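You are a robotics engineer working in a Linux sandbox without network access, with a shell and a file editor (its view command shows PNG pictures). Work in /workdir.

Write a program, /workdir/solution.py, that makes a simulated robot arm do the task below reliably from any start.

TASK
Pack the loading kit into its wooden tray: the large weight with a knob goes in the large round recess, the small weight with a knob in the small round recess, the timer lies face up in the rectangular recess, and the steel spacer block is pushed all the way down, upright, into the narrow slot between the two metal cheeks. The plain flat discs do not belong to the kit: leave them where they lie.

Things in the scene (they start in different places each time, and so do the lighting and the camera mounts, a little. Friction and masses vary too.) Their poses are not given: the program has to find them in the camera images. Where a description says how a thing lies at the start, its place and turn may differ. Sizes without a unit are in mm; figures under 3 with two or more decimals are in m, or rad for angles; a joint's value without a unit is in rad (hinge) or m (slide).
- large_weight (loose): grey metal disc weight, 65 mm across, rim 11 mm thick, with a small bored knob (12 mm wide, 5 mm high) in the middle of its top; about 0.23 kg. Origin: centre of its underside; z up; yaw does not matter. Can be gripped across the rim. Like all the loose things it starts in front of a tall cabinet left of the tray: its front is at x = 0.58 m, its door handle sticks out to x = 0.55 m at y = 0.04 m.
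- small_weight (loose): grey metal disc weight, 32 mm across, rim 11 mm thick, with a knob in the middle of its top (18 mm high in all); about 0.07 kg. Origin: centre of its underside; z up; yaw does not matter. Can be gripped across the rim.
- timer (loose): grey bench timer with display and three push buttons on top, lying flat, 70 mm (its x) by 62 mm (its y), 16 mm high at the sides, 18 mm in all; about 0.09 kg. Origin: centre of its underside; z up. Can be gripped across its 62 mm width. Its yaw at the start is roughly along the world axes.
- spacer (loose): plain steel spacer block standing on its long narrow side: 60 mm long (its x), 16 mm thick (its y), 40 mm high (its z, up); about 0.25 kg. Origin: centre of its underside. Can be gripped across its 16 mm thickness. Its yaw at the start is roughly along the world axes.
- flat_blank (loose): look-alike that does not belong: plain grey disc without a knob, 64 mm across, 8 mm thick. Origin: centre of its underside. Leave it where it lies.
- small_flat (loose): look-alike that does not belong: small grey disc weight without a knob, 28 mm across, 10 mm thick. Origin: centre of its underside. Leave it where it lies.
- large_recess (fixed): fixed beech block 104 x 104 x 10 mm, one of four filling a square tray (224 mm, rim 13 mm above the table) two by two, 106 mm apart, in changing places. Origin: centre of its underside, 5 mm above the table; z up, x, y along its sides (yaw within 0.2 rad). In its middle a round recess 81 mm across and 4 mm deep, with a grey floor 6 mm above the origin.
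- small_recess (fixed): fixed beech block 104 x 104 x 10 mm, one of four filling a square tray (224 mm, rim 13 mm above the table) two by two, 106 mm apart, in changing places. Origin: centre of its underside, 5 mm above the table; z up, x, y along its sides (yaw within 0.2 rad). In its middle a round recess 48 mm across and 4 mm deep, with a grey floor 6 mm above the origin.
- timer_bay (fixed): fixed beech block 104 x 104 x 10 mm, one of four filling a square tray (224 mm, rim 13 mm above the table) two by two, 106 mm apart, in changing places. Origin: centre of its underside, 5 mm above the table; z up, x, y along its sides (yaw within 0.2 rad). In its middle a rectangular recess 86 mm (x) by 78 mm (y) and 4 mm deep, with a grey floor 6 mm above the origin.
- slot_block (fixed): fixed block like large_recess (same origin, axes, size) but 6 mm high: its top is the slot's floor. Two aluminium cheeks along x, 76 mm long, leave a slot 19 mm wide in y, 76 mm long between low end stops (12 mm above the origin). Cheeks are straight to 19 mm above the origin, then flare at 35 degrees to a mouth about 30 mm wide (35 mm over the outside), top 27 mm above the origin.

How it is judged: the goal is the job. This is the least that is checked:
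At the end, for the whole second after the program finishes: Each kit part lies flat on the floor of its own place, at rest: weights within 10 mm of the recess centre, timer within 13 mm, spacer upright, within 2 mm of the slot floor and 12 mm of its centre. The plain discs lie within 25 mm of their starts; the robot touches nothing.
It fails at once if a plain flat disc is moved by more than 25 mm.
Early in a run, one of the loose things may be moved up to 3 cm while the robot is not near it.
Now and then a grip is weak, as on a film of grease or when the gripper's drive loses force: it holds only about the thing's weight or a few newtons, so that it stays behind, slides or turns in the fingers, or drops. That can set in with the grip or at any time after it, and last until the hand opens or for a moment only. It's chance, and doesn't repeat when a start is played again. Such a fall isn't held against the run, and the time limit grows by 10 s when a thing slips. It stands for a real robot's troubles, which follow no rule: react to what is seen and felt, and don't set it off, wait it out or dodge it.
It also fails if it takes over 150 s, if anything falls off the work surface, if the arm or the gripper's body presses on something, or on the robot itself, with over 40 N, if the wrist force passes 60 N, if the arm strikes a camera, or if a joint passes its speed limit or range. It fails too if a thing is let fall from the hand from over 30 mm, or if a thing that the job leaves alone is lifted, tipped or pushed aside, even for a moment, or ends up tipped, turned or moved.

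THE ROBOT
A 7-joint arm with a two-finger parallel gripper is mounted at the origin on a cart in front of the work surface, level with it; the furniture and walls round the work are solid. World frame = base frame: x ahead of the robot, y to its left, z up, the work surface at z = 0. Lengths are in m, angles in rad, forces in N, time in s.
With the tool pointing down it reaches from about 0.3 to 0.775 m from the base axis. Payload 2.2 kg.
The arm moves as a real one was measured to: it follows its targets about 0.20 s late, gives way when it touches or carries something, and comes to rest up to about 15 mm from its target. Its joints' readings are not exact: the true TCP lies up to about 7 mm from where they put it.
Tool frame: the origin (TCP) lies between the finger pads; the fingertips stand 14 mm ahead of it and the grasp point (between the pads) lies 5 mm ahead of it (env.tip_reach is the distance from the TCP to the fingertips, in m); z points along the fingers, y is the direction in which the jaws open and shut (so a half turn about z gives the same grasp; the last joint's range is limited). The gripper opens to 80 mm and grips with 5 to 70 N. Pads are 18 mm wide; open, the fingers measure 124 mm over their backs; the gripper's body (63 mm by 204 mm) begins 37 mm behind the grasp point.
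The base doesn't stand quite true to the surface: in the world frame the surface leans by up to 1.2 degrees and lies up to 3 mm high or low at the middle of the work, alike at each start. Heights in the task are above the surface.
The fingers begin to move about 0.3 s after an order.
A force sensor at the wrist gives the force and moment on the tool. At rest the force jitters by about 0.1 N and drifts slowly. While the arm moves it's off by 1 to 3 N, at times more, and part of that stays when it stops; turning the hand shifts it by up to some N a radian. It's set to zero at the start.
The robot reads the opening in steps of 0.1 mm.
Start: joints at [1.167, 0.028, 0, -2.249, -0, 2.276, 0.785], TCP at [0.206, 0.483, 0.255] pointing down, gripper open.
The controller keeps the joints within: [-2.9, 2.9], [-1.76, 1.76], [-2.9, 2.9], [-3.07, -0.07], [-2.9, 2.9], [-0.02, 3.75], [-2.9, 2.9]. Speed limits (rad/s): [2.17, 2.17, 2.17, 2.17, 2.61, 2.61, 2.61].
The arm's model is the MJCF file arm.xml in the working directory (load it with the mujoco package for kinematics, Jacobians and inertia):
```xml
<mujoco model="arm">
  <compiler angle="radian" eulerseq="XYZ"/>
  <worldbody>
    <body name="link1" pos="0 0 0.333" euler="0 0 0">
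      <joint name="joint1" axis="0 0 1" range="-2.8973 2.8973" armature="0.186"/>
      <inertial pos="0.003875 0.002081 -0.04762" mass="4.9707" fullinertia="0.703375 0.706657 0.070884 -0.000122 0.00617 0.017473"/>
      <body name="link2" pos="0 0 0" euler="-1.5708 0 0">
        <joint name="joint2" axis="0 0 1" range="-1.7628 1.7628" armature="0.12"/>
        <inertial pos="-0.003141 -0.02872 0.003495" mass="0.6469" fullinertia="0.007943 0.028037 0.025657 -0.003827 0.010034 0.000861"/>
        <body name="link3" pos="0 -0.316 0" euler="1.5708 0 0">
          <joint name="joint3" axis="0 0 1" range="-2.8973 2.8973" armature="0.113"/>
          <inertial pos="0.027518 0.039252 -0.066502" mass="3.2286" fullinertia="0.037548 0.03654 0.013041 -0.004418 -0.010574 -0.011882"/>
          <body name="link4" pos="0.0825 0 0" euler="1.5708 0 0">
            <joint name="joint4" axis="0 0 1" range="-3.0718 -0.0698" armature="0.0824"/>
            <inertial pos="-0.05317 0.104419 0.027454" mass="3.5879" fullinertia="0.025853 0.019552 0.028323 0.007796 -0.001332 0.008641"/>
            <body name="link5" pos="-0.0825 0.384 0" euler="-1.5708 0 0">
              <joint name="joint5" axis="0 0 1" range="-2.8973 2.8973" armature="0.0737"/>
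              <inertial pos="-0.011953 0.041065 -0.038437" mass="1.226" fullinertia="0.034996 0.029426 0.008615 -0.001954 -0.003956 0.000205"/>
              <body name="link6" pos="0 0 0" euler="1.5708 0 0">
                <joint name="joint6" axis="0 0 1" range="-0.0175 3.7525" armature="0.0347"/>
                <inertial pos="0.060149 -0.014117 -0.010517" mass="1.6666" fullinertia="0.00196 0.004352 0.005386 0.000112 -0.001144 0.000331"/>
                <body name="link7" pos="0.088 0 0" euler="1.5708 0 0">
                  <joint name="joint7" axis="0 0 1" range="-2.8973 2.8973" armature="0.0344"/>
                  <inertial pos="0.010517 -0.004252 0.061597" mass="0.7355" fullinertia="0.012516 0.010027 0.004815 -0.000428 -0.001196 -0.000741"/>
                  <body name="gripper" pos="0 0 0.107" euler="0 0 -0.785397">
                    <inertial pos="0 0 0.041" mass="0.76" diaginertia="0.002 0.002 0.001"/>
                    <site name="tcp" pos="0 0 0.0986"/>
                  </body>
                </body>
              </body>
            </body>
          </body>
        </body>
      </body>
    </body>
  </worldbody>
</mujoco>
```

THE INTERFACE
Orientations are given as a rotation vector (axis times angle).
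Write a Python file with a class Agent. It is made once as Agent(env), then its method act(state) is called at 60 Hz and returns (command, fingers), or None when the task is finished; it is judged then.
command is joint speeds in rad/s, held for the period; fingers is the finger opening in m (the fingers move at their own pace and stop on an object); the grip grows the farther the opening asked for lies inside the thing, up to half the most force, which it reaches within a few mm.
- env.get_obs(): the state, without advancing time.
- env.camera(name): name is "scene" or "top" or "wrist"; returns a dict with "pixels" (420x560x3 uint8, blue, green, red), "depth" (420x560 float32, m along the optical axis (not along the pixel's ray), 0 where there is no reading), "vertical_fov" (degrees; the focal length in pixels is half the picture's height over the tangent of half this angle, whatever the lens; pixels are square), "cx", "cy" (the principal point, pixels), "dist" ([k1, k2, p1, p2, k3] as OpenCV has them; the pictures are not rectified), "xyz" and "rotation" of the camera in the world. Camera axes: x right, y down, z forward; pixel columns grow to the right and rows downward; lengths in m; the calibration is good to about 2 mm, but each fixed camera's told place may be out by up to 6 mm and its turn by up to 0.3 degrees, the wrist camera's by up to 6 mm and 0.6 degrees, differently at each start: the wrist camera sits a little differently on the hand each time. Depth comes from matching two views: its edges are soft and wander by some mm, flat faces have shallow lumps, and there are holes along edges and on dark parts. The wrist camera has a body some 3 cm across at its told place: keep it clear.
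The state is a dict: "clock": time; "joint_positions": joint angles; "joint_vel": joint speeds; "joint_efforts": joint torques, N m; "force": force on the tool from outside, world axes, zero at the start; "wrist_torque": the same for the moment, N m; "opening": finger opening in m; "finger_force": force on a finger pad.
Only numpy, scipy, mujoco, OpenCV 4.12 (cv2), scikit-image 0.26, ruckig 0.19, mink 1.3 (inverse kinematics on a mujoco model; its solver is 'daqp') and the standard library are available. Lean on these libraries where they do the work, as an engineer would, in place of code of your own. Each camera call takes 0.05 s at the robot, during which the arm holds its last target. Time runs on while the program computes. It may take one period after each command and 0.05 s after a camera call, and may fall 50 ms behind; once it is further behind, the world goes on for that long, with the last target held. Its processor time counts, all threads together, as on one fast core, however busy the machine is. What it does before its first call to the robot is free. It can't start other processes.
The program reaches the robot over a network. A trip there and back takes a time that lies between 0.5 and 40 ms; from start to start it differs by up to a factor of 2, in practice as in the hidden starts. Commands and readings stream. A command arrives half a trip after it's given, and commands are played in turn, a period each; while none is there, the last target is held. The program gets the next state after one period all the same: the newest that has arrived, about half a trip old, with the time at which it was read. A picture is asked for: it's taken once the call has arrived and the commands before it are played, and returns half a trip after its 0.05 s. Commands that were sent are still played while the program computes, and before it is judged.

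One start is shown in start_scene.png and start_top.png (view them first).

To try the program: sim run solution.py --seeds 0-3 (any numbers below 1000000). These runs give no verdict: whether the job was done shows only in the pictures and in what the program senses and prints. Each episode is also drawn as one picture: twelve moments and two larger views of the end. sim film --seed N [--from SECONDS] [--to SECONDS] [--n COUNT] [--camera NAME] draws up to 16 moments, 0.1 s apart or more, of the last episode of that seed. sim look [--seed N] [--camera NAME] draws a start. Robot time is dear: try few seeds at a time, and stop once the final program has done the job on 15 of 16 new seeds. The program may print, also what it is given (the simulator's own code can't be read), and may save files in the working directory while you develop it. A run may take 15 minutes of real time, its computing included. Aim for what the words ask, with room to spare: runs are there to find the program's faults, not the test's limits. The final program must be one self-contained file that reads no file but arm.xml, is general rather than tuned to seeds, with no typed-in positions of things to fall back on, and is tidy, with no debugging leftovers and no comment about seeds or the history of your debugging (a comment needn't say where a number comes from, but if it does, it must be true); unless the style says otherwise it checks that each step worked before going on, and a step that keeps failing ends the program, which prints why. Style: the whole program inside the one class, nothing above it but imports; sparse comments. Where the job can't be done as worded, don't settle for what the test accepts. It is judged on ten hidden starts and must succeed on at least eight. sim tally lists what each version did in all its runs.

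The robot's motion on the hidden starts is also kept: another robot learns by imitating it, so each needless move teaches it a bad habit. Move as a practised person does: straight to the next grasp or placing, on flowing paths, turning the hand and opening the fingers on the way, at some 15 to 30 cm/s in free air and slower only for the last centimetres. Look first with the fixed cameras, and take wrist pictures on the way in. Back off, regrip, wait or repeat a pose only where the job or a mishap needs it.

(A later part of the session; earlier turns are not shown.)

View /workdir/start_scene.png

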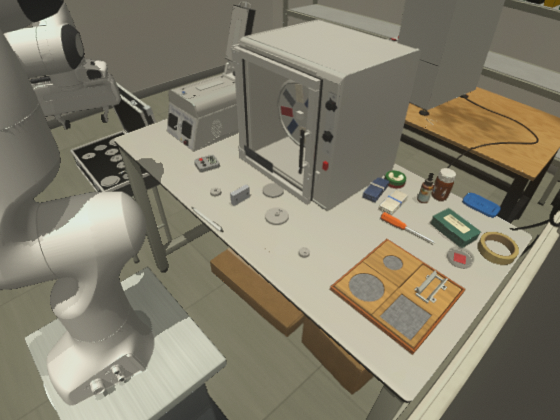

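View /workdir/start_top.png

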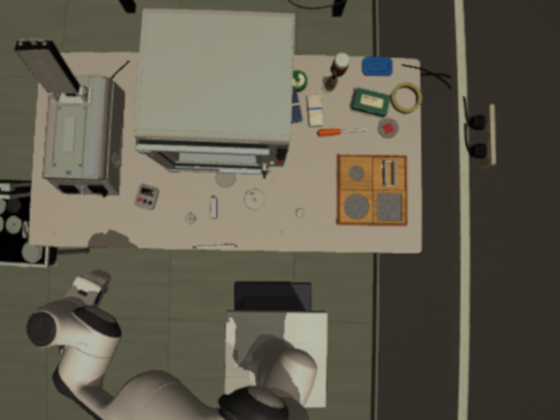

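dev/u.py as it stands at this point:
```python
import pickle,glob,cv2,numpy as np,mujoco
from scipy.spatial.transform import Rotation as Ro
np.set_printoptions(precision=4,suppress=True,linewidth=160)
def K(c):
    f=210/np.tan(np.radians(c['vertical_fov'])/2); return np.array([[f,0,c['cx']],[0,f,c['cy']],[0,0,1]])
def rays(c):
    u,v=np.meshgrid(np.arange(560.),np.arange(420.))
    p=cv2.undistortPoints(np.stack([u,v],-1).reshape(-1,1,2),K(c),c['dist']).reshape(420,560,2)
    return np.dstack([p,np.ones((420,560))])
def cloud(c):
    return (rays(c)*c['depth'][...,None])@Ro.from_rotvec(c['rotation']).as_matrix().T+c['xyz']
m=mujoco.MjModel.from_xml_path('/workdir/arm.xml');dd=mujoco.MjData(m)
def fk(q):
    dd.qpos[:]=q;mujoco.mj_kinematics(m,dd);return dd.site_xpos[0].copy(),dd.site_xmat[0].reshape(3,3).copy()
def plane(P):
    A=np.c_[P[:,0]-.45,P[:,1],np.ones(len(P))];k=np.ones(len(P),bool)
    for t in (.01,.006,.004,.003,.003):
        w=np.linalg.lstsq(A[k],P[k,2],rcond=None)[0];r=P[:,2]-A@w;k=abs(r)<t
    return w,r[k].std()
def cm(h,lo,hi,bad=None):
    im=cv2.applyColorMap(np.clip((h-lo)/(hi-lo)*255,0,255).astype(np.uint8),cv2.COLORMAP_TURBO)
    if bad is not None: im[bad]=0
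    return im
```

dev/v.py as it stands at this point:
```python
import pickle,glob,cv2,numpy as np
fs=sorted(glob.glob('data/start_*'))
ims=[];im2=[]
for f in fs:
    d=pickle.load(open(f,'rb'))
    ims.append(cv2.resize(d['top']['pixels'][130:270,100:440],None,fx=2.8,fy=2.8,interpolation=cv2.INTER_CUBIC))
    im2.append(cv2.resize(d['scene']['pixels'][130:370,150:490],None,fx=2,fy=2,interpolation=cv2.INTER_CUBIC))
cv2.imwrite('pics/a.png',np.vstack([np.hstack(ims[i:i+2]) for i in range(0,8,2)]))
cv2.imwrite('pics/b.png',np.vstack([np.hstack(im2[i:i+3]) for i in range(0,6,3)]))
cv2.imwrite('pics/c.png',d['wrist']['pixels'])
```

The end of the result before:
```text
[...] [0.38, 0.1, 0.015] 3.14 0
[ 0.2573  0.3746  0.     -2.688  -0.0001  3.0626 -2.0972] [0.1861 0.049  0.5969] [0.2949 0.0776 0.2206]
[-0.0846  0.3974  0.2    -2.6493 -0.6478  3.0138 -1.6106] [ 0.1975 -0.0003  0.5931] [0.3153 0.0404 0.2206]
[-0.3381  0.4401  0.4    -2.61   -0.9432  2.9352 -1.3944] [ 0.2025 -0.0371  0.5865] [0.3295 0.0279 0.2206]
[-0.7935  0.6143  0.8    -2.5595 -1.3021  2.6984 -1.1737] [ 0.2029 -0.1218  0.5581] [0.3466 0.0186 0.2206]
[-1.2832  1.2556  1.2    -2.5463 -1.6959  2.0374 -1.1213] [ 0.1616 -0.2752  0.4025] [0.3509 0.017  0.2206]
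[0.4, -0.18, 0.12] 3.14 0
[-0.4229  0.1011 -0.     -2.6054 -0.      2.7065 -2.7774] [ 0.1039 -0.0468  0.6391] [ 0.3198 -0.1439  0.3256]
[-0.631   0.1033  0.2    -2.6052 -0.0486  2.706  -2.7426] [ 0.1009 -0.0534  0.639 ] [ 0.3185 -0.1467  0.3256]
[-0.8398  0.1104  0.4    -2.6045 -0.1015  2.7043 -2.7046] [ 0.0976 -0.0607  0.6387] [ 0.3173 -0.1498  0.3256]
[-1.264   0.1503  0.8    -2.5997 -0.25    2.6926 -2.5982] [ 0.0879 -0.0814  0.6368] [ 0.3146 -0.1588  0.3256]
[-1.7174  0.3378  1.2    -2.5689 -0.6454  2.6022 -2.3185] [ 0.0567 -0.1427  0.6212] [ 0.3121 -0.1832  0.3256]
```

```bash
cd /workdir; cat > dev/ex1.py <<'E'
import numpy as np, pickle, time, mujoco
from scipy.spatial.transform import Rotation as Ro
class Agent:
    def __init__(s, env):
        s.env=env; s.m=mujoco.MjModel.from_xml_path('arm.xml'); s.d=mujoco.MjData(s.m)
        s.g=s.run(); s.q=None; s.log=[]; s.pics=[]; s.f=.08
        s.w=np.hanning(32)[1:-1]; s.w/=s.w.sum()
    def fk(s,q):
        s.d.qpos[:]=q; mujoco.mj_kinematics(s.m,s.d); mujoco.mj_comPos(s.m,s.d); J=np.zeros((6,7)); mujoco.mj_jacSite(s.m,s.d,J[:3],J[3:],0)
        return s.d.site_xpos[0].copy(), s.d.site_xmat[0].reshape(3,3).copy(), J
    def act(s, st):
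        s.st=st
        if s.q is None:
            s.q=st['joint_positions'].copy(); p,R,_=s.fk(s.q); s.c=np.r_[p,np.arctan2(R[1,0],R[0,0]),0]; s.buf=np.tile(s.c,(30,1))
        try: next(s.g)
        except StopIteration:
            pickle.dump((s.log,s.pics),open('/workdir/data/ex1.pkl','wb')); return None
        s.buf=np.vstack([s.buf[1:],s.c]); r=s.w@s.buf
        R=Ro.from_euler('ZXY',[r[3],np.pi,r[4]]).as_matrix(); q=s.q.copy()
        for i in range(2):
            p,Rc,J=s.fk(q); e=np.r_[r[:3]-p,Ro.from_matrix(R@Rc.T).as_rotvec()]
            Ji=J.T@np.linalg.inv(J@J.T+1e-5*np.eye(6)); g=np.zeros(7); g[2]=-q[2]; g[4]=-q[4]; g[6]=8*max(0,-2.55-q[6])
            q+=Ji@e+(np.eye(7)-Ji@J)@g*.03
        v=np.clip((q-s.q)*60,-1.9,1.9); s.q=s.q+v/60
        s.log.append((st,s.q.copy(),r,s.f))
        return v,s.f
    def go(s,t,v=.25):
        t=np.array(t,float)
        while True:
            d=t-s.c; n=max(np.linalg.norm(d[:3])/v,abs(d[3])/1.2,abs(d[4])/.6)*60
            s.c=s.c+d/max(n,1); yield
            if n<=1: return
    def wait(s,t):
        for _ in range(int(t*60)): yield
    def pic(s,tag,n='wrist'):
        c=s.env.camera(n); s.pics.append((tag,c,s.st,s.env.get_obs()))
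    def run(s):
        s.pic('start'); pi=np.pi
        yield from s.go([.42,.38,.16,pi,0]); s.pic('mv')
        for n,x,y in (('timer',.495,.378),('blank',.43,.31),('sflat',.485,.226),('large',.475,.104),('spacer',.43,-.086),('slot',.46,-.206),('lrec',.56,-.23),('bay',.44,-.31)):
            yield from s.go([x,y,.12,pi,0]); s.pic(n+'mv')
            yield from s.wait(1); s.pic(n+'hi')
            yield from s.go([x,y,.075 if n in('spacer','slot') else .06,pi,0],.1)
            yield from s.wait(1); s.pic(n+'lo')
            yield from s.go([min(x,.47),y,.12,pi,0])
            if n=='large':
                yield from s.go([.47,.045,.09,pi,0]); yield from s.wait(.6); s.pic('small')
        yield from s.go([.40,.05,.10,pi,0]); s.f=.04
        yield from s.go([.40,.05,.04,pi,0],.1); yield from s.wait(1); s.pic('half')
        f0=s.st['force'][2]
        while s.st['force'][2]-f0<6 and s.c[2]>-.03:
            s.c=s.c-[0,0,.015/60,0,0]; yield
        s.buf[:]=s.c=s.w@s.buf
        yield from s.wait(.6); s.pic('touch')
        yield from s.go([.40,.05,.06,pi,0],.1); s.f=0; yield from s.wait(1.5); s.pic('shut')
E
time sim run dev/ex1.py --seeds 0
cat > dev/v4.py <<'E'
from u import *
log,pics=pickle.load(open('data/ex1.pkl','rb'))
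A=[];B=[]
for tag,c,s0,s1 in pics[1:]:
    P=cloud(c);k=(c['depth']>0)&(abs(P[...,2])<.012)&(cv2.cvtColor(c['pixels'],cv2.COLOR_BGR2HSV)[...,1]<70)
    w,s=plane(P[k][::5]) if k.sum()>500 else (np.zeros(3),0)
    o=[]
    for st in(s0,s1):
        p,R=fk(st['joint_positions']);o.append(R.T@(c['xyz']-p))
    print(tag,w,round(s,4),round(w@[p[0]-.45,p[1],1],4),p,*o,round(s1['clock']-s0['clock'],3))
    h=P[...,2]-(-.013*(P[...,0]-.45)+.014*P[...,1])
    im=c['pixels'].copy();cv2.putText(im,tag,(5,20),0,.7,(0,0,255),2);A.append(im);B.append(cm(h,-.01,.04,c['depth']==0))
for n,L in(('a',A),('b',B)):
    L+=[L[0]*0]*(30-len(L));cv2.imwrite(f'pics/{n}.png',cv2.resize(np.vstack([np.hstack(L[i:i+5]) for i in range(0,30,5)]),None,fx=.7,fy=.7,interpolation=cv2.INTER_AREA))
E
python3 dev/v4.py; python3 -c "import matplotlib"
```

```text
seed 0: ran (39.93 s, 0.12 s of it while the program computed)
  peaks (forces smoothed over 0.04 s; joint_speed as a share of its limit): {'wrist_N': 8.34, 'joint_speed': 0.56}
seed 0 drawn, picture: /workdir/pics/film_9_0.png
1 run
mv [-0.0001  0.0127  0.0057] 0.0006 0.0107 [0.3658 0.3949 0.1843] [ 0.0766 -0.0033 -0.0785] [ 0.0849  0.0019 -0.0816] 0.058
timermv [0.0036 0.012  0.0057] 0.0006 0.0101 [0.4121 0.3755 0.1639] [ 0.0767 -0.0034 -0.0785] [ 0.0863  0.0025 -0.0822] 0.067
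timerhi [0.0068 0.0111 0.0049] 0.0006 0.0093 [0.491  0.3738 0.1199] [ 0.079  -0.0019 -0.0794] [ 0.079  -0.0019 -0.0793] 0.067
timerlo [0.007  0.0111 0.0049] 0.0006 0.0093 [0.4903 0.3734 0.0612] [ 0.079  -0.0019 -0.0793] [ 0.079  -0.0019 -0.0794] 0.058
blankmv [0.007  0.0113 0.005 ] 0.0006 0.0095 [0.4854 0.3786 0.0893] [ 0.0797 -0.002  -0.0818] [ 0.0763 -0.0009 -0.0718] 0.067
blankhi [0.006  0.0117 0.0054] 0.0006 0.0089 [0.432  0.3116 0.1157] [ 0.079  -0.0019 -0.0794] [ 0.079  -0.0019 -0.0794] 0.067
blanklo [0.0063 0.0117 0.0056] 0.0006 0.009 [0.4253 0.3067 0.0609] [ 0.079  -0.0019 -0.0794] [ 0.079  -0.0019 -0.0794] 0.067
sflatmv [0.0062 0.0111 0.0056] 0.0006 0.0089 [0.4406 0.3021 0.1047] [ 0.0779 -0.003  -0.082 ] [ 0.0832  0.0026 -0.0721] 0.067
sflathi [0.0073 0.0083 0.0052] 0.0007 0.0074 [0.4851 0.2259 0.1185] [ 0.079  -0.0019 -0.0793] [ 0.079  -0.002  -0.0794] 0.067
sflatlo [0.0073 0.0084 0.0052] 0.0006 0.0073 [0.4797 0.2233 0.0614] [ 0.079  -0.0019 -0.0793] [ 0.079  -0.0019 -0.0794] 0.067
largemv [0.0074 0.0077 0.0052] 0.0006 0.007 [0.4818 0.2039 0.1107] [ 0.0791 -0.0045 -0.0812] [ 0.0789  0.006  -0.0756] 0.058
largehi [0.0075 0.0049 0.0049] 0.0006 0.0056 [0.4777 0.1051 0.1154] [ 0.079  -0.0019 -0.0794] [ 0.079  -0.0018 -0.0793] 0.067
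largelo [0.0078 0.0048 0.0051] 0.0006 0.0057 [0.4697 0.1029 0.0612] [ 0.079  -0.0019 -0.0794] [ 0.079  -0.0019 -0.0794] 0.067
small [0.0076 0.0027 0.0047] 0.0006 0.0049 [0.4698 0.0422 0.0915] [ 0.0791 -0.0023 -0.0792] [ 0.0789 -0.0015 -0.0796] 0.058
spacermv [0.0076 0.0018 0.0045] 0.0006 0.0046 [0.4619 0.0041 0.0922] [ 0.0796 -0.0054 -0.0796] [ 0.077   0.0097 -0.0781] 0.067
spacerhi [ 0.0064 -0.0022  0.0037] 0.0006 0.0038 [ 0.4345 -0.0858  0.1149] [ 0.079  -0.0019 -0.0794] [ 0.079  -0.0018 -0.0794] 0.067
spacerlo [ 0.0067 -0.0021  0.0038] 0.0006 0.0038 [ 0.4251 -0.0842  0.0755] [ 0.079  -0.0019 -0.0794] [ 0.079  -0.0019 -0.0794] 0.067
slotmv [ 0.006  -0.0031  0.0033] 0.0006 0.0036 [ 0.4389 -0.1134  0.1125] [ 0.0784 -0.0045 -0.0812] [ 0.0809  0.0073 -0.0746] 0.067
slothi [ 0.0052 -0.0057  0.0009] 0.0007 0.0021 [ 0.4565 -0.2035  0.12  ] [ 0.079  -0.0019 -0.0794] [ 0.079  -0.0019 -0.0792] 0.067
slotlo [ 0.0058 -0.0048  0.001 ] 0.0007 0.002 [ 0.4547 -0.2034  0.0763] [ 0.079  -0.0019 -0.0794] [ 0.079  -0.0019 -0.0794] 0.067
lrecmv [ 0.0056 -0.005   0.0007] 0.0007 0.0019 [ 0.4735 -0.2103  0.1038] [ 0.0774 -0.0023 -0.0816] [ 0.0838 -0.0005 -0.0738] 0.058
lrechi [ 0.0047 -0.0067 -0.0013] 0.0006 0.0007 [ 0.5556 -0.2296  0.1191] [ 0.079  -0.0019 -0.0794] [ 0.0791 -0.0019 -0.0793] 0.067
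lreclo [ 0.0388 -0.0925 -0.016 ] 0.0014 0.0091 [ 0.5539 -0.2274  0.0611] [ 0.079  -0.0019 -0.0793] [ 0.079  -0.0019 -0.0794] 0.067
baymv [ 0.0149 -0.0683 -0.0093] 0.0012 0.0079 [ 0.495  -0.2428  0.1012] [ 0.0821 -0.003  -0.0816] [ 0.0713  0.0015 -0.074 ] 0.058
bayhi [ 0.0037 -0.0068 -0.0012] 0.0007 0.0008 [ 0.4391 -0.3082  0.1205] [ 0.079  -0.0019 -0.0794] [ 0.079  -0.0019 -0.0793] 0.067
baylo [ 0.0043 -0.006  -0.001 ] 0.0006 0.0008 [ 0.4349 -0.3064  0.0615] [ 0.079  -0.0019 -0.0794] [ 0.079  -0.0019 -0.0794] 0.067
half [0.0079 0.0048 0.006 ] 0.0006 0.0058 [0.3953 0.0497 0.042 ] [ 0.079  -0.0018 -0.0794] [ 0.079  -0.002  -0.0794] 0.067
touch [0.0088 0.0045 0.006 ] 0.0006 0.0058 [0.395  0.0501 0.0171] [ 0.079  -0.0019 -0.0794] [ 0.079  -0.0019 -0.0794] 0.067
shut [0.0077 0.0045 0.0059] 0.0006 0.0058 [0.4038 0.0503 0.0553] [ 0.079  -0.0019 -0.0794] [ 0.079  -0.0019 -0.0794] 0.067

real	0m43.795s
user	0m0.031s
sys	0m0.004s
Traceback (most recent call last):
  File "<string>", line 1, in <module>
    import matplotlib
ModuleNotFoundError: No module named 'matplotlib'
```

View /workdir/pics/a.png

View /workdir/pics/b.png

View /workdir/pics/film_9_0.png

```bash
cd /workdir; cat >> dev/u.py <<'E'
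def plot(fn,t,panels,W=1900,H=200):
    out=[];cols=[(0,0,255),(0,160,0),(255,0,0),(0,160,200),(200,0,200),(160,160,0),(0,0,0)]
    for name,Y in panels:
        Y=np.asarray(Y).reshape(len(t),-1);im=np.full((H,W,3),255,np.uint8);lo,hi=Y.min(),Y.max()+1e-9
        X=lambda a:(a-t[0])/(t[-1]-t[0])*(W-1);F=lambda a:H-5-(a-lo)/(hi-lo)*(H-10)
        for s in range(int(t[0])+1,int(t[-1])+1):
            cv2.line(im,(int(X(s)),0),(int(X(s)),H),(225,)*3);cv2.putText(im,str(s),(int(X(s)),H-4),0,.4,(0,0,0))
        cv2.line(im,(0,int(F(0))),(W,int(F(0))),(180,)*3)
        for k in range(Y.shape[1]): cv2.polylines(im,[np.c_[X(t),F(Y[:,k])].astype(np.int32)],False,cols[k%7],1,cv2.LINE_AA)
        cv2.putText(im,f'{name} [{lo:.4g},{hi:.4g}]',(5,16),0,.55,(0,0,0));im[-1]=0;out.append(im)
    cv2.imwrite(fn,np.vstack(out))
E
cat > dev/v5.py <<'E'
from u import *
log,pics=pickle.load(open('data/ex1.pkl','rb'))
g=lambda k:np.array([l[0][k] for l in log])
t=g('clock');q=g('joint_positions');v=g('joint_vel');qt=np.array([l[1] for l in log]);r=np.array([l[2] for l in log])
p=np.array([fk(a)[0] for a in q]);e=qt-q
a=np.gradient(cv2.GaussianBlur(v,(1,5),0),axis=0)*60
for j in range(7):
    k=abs(v[:,j])>.01;A=np.c_[v[:,j],np.sign(v[:,j]),a[:,j],np.ones(len(t))][k];w=np.linalg.lstsq(A,e[k,j],rcond=None)[0];print(j,w,(e[k,j]-A@w).std())
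plot('pics/c.png',t,[('p-r',np.clip(p-r[:,:3],-.015,.015)),('e',np.clip(e,-.03,.03)),('v',v),('F',g('force')),('M',g('wrist_torque')),('z',np.c_[p[:,2],r[:,2]].clip(0,.13)),('open',np.c_[g('opening'),[l[3] for l in log]])])
for i in range(len(t)-200,len(t)-110,4): print(round(t[i],2),p[i],r[i,2].round(4),g('force')[i])
E
python3 dev/v5.py
```

View /workdir/pics/c.png

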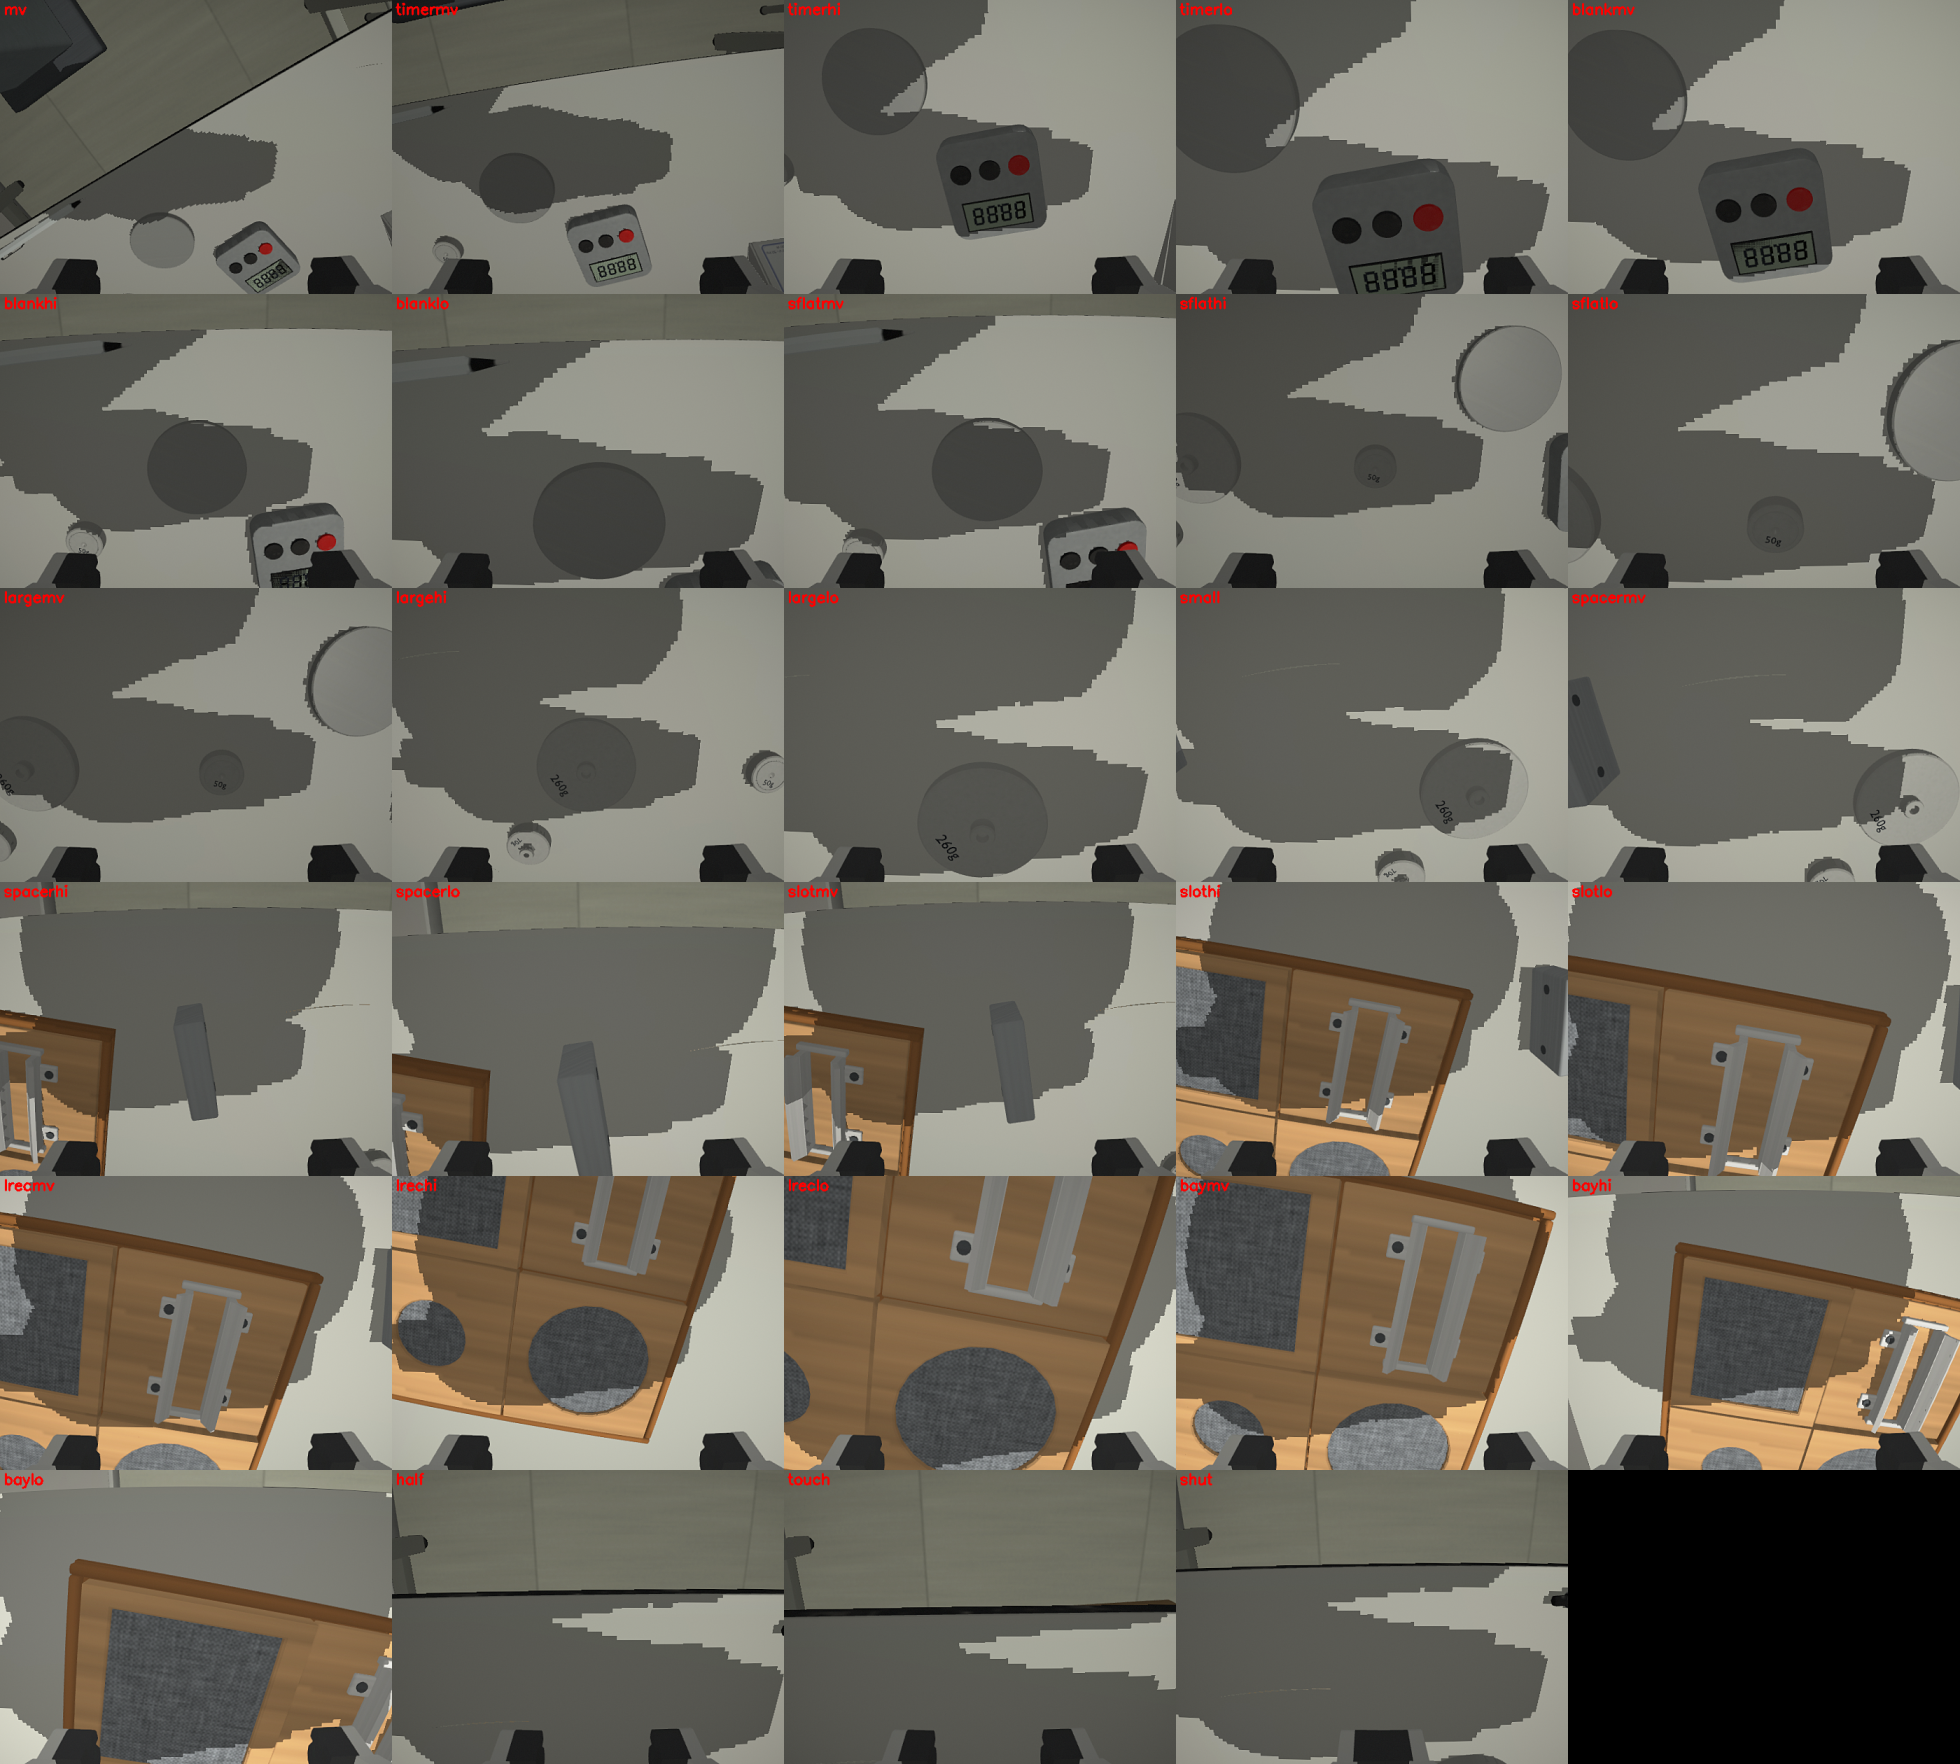

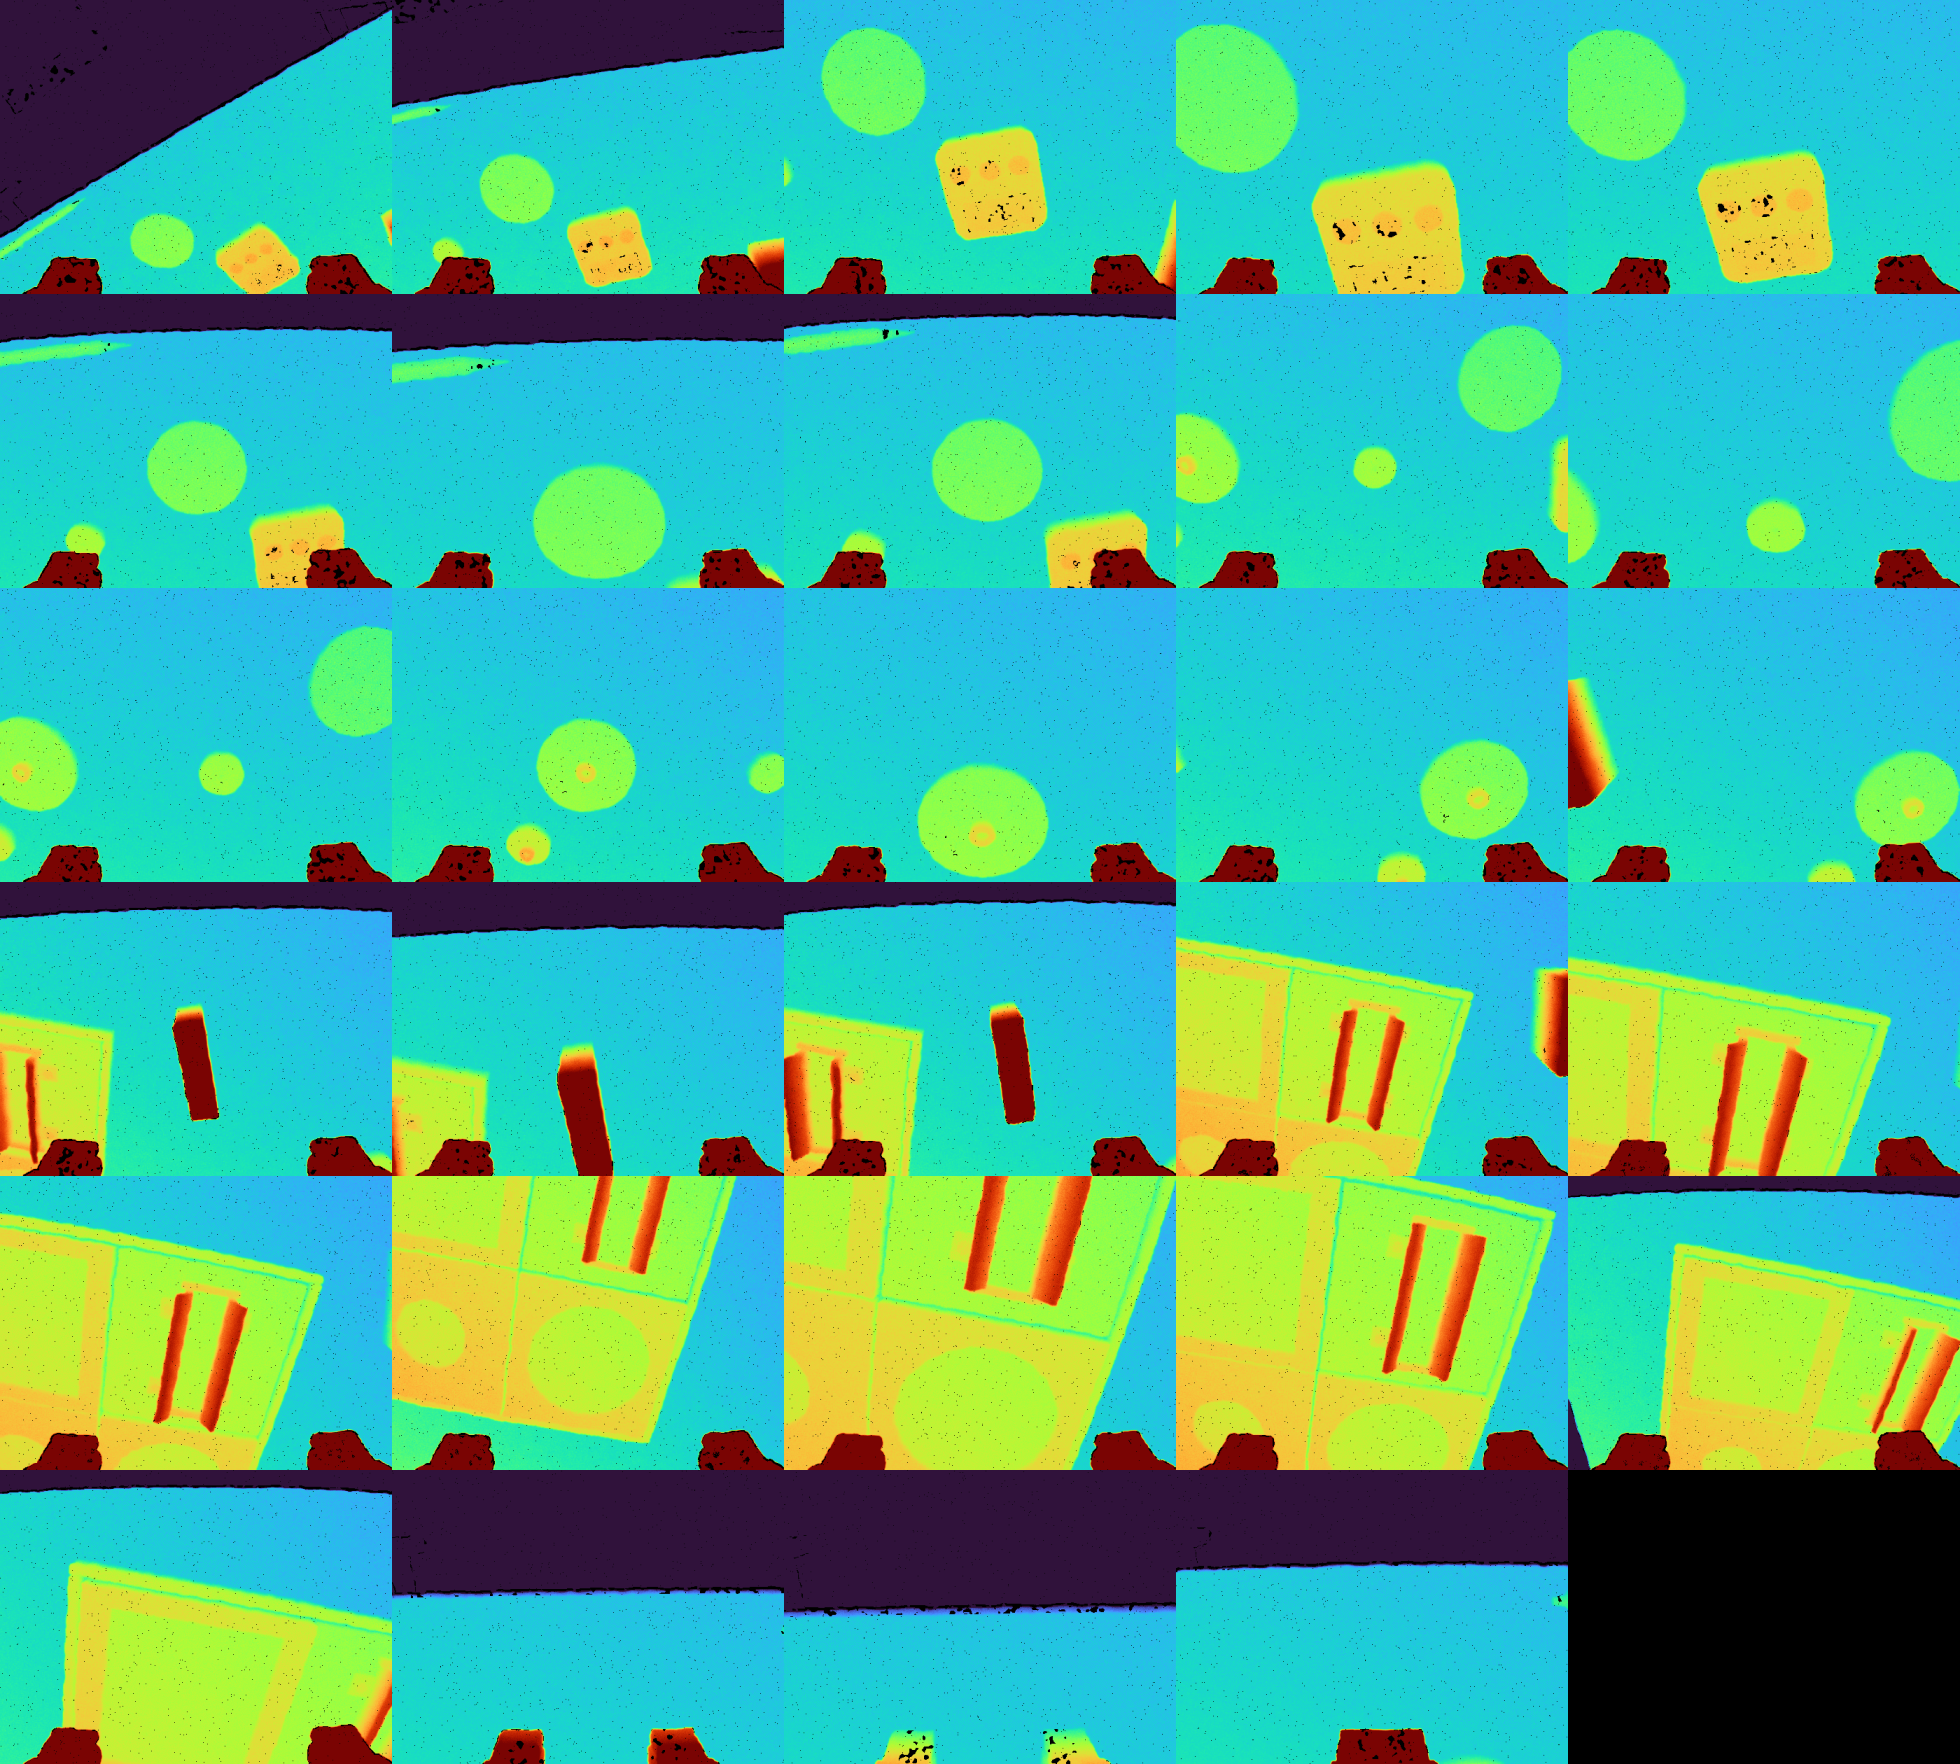

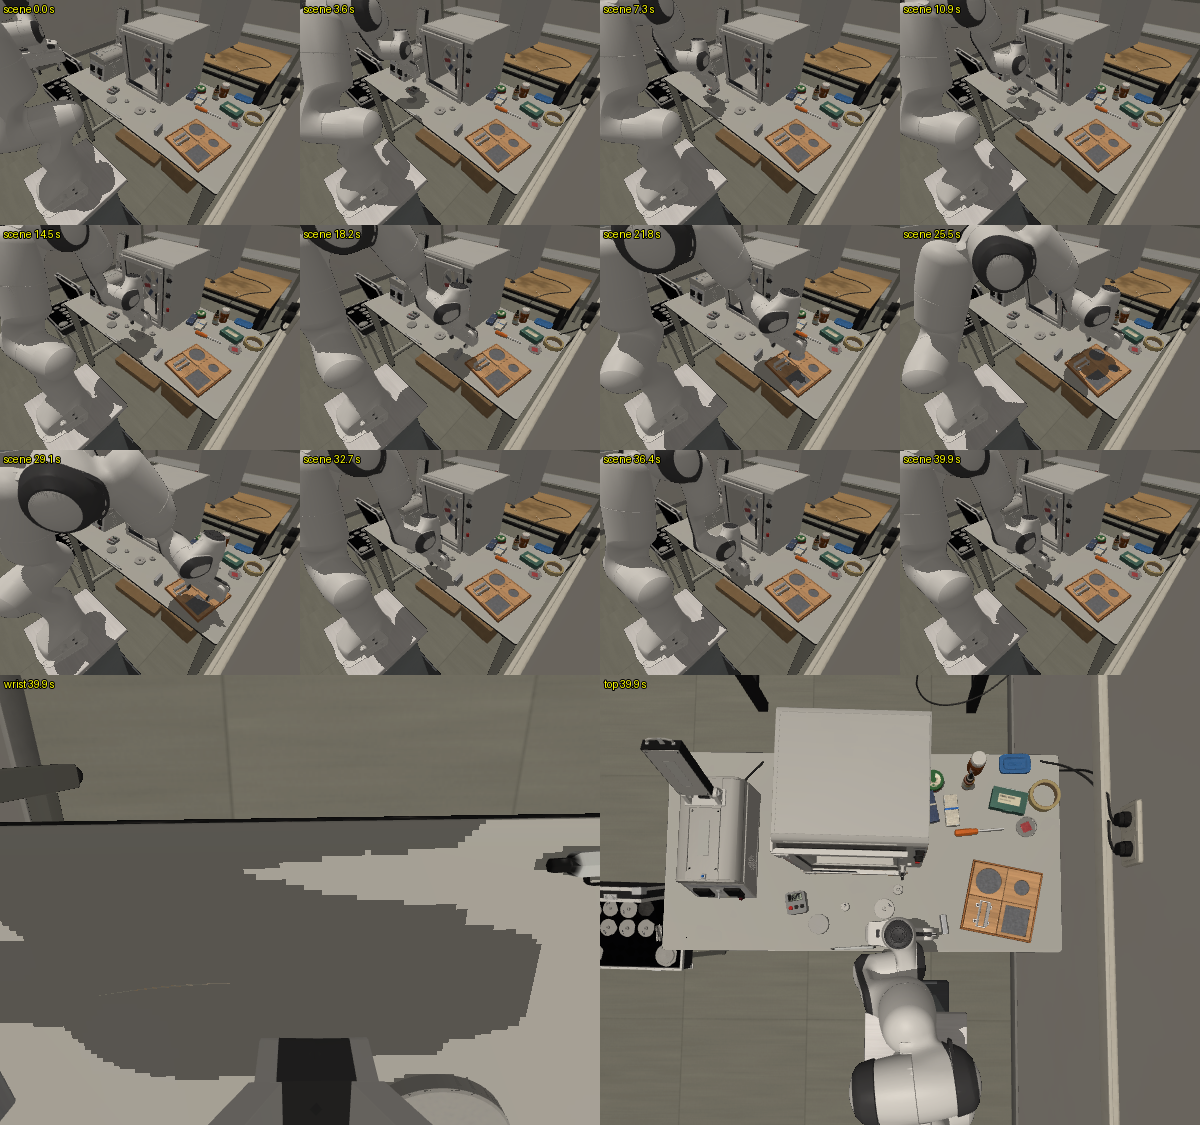

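```text
0 [0.2125 0.0152 0.0182 0.0042] 0.011177322638235622
1 [ 0.211   0.025   0.0269 -0.0063] 0.012847538012625337
2 [0.2435 0.0087 0.0205 0.0011] 0.009706399744334104
3 [0.2736 0.0127 0.0233 0.0012] 0.014606368741398246
4 [ 0.1739  0.0272  0.0144 -0.0006] 0.004083577899239027
5 [0.1863 0.019  0.0194 0.0001] 0.009203487475394644
6 [ 0.2224  0.0185  0.0164 -0.003 ] 0.01489330851799549
35.02 [0.3948 0.0499 0.0279] 0.0209 [-0.6074 -0.6037 -0.2821]
35.09 [0.3948 0.0499 0.0269] 0.0199 [-0.3261 -1.0375 -0.0195]
35.16 [0.3948 0.05   0.0259] 0.0189 [-0.3899 -1.0792 -0.0692]
35.22 [0.3948 0.05   0.0249] 0.0179 [-0.8076 -0.8292  0.1492]
35.29 [0.3948 0.05   0.0239] 0.0169 [-1.3848 -0.7466  0.414 ]
35.36 [0.3949 0.05   0.0229] 0.0159 [-0.8963 -0.8155  0.3842]
35.42 [0.3949 0.05   0.0219] 0.0149 [-0.8603 -1.1993  0.0221]
35.49 [0.3949 0.05   0.021 ] 0.0139 [-0.888  -1.1266  0.0611]
35.56 [0.3949 0.05   0.02  ] 0.0129 [-0.715  -1.2232  0.2014]
35.62 [0.3949 0.0501 0.019 ] 0.0119 [-0.6193 -0.8944  0.4538]
35.69 [0.3949 0.0501 0.018 ] 0.0109 [-0.5892 -0.7409  0.0387]
35.76 [0.3949 0.0501 0.017 ] 0.0101 [-3.8021 -1.4547 11.0702]
35.83 [0.395  0.0501 0.0171] 0.0101 [-4.4019 -1.163   6.1618]
35.89 [0.3951 0.0501 0.0171] 0.0101 [-3.7695 -1.2387  6.6406]
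35.96 [0.3951 0.0501 0.0171] 0.0101 [-3.5948 -1.2513  6.2905]
36.02 [0.395  0.0501 0.0171] 0.0101 [-3.702  -1.5799  6.2274]
36.09 [0.3951 0.0501 0.0171] 0.0101 [-3.6093 -1.2442  5.8851]
36.16 [0.395  0.0501 0.0171] 0.0101 [-3.6744 -1.3177  6.0464]
36.22 [0.395  0.0501 0.0171] 0.0101 [-3.5116 -1.2547  6.1891]
36.29 [0.395  0.0501 0.0171] 0.0101 [-3.5499 -1.3611  5.9785]
36.36 [0.395  0.0501 0.0171] 0.0101 [-3.4797 -1.173   5.9239]
36.49 [0.395  0.0501 0.0171] 0.0102 [-3.7733 -1.4026  6.013 ]
36.56 [0.395  0.0501 0.0171] 0.0109 [-3.4057 -1.2914  5.8982]
```

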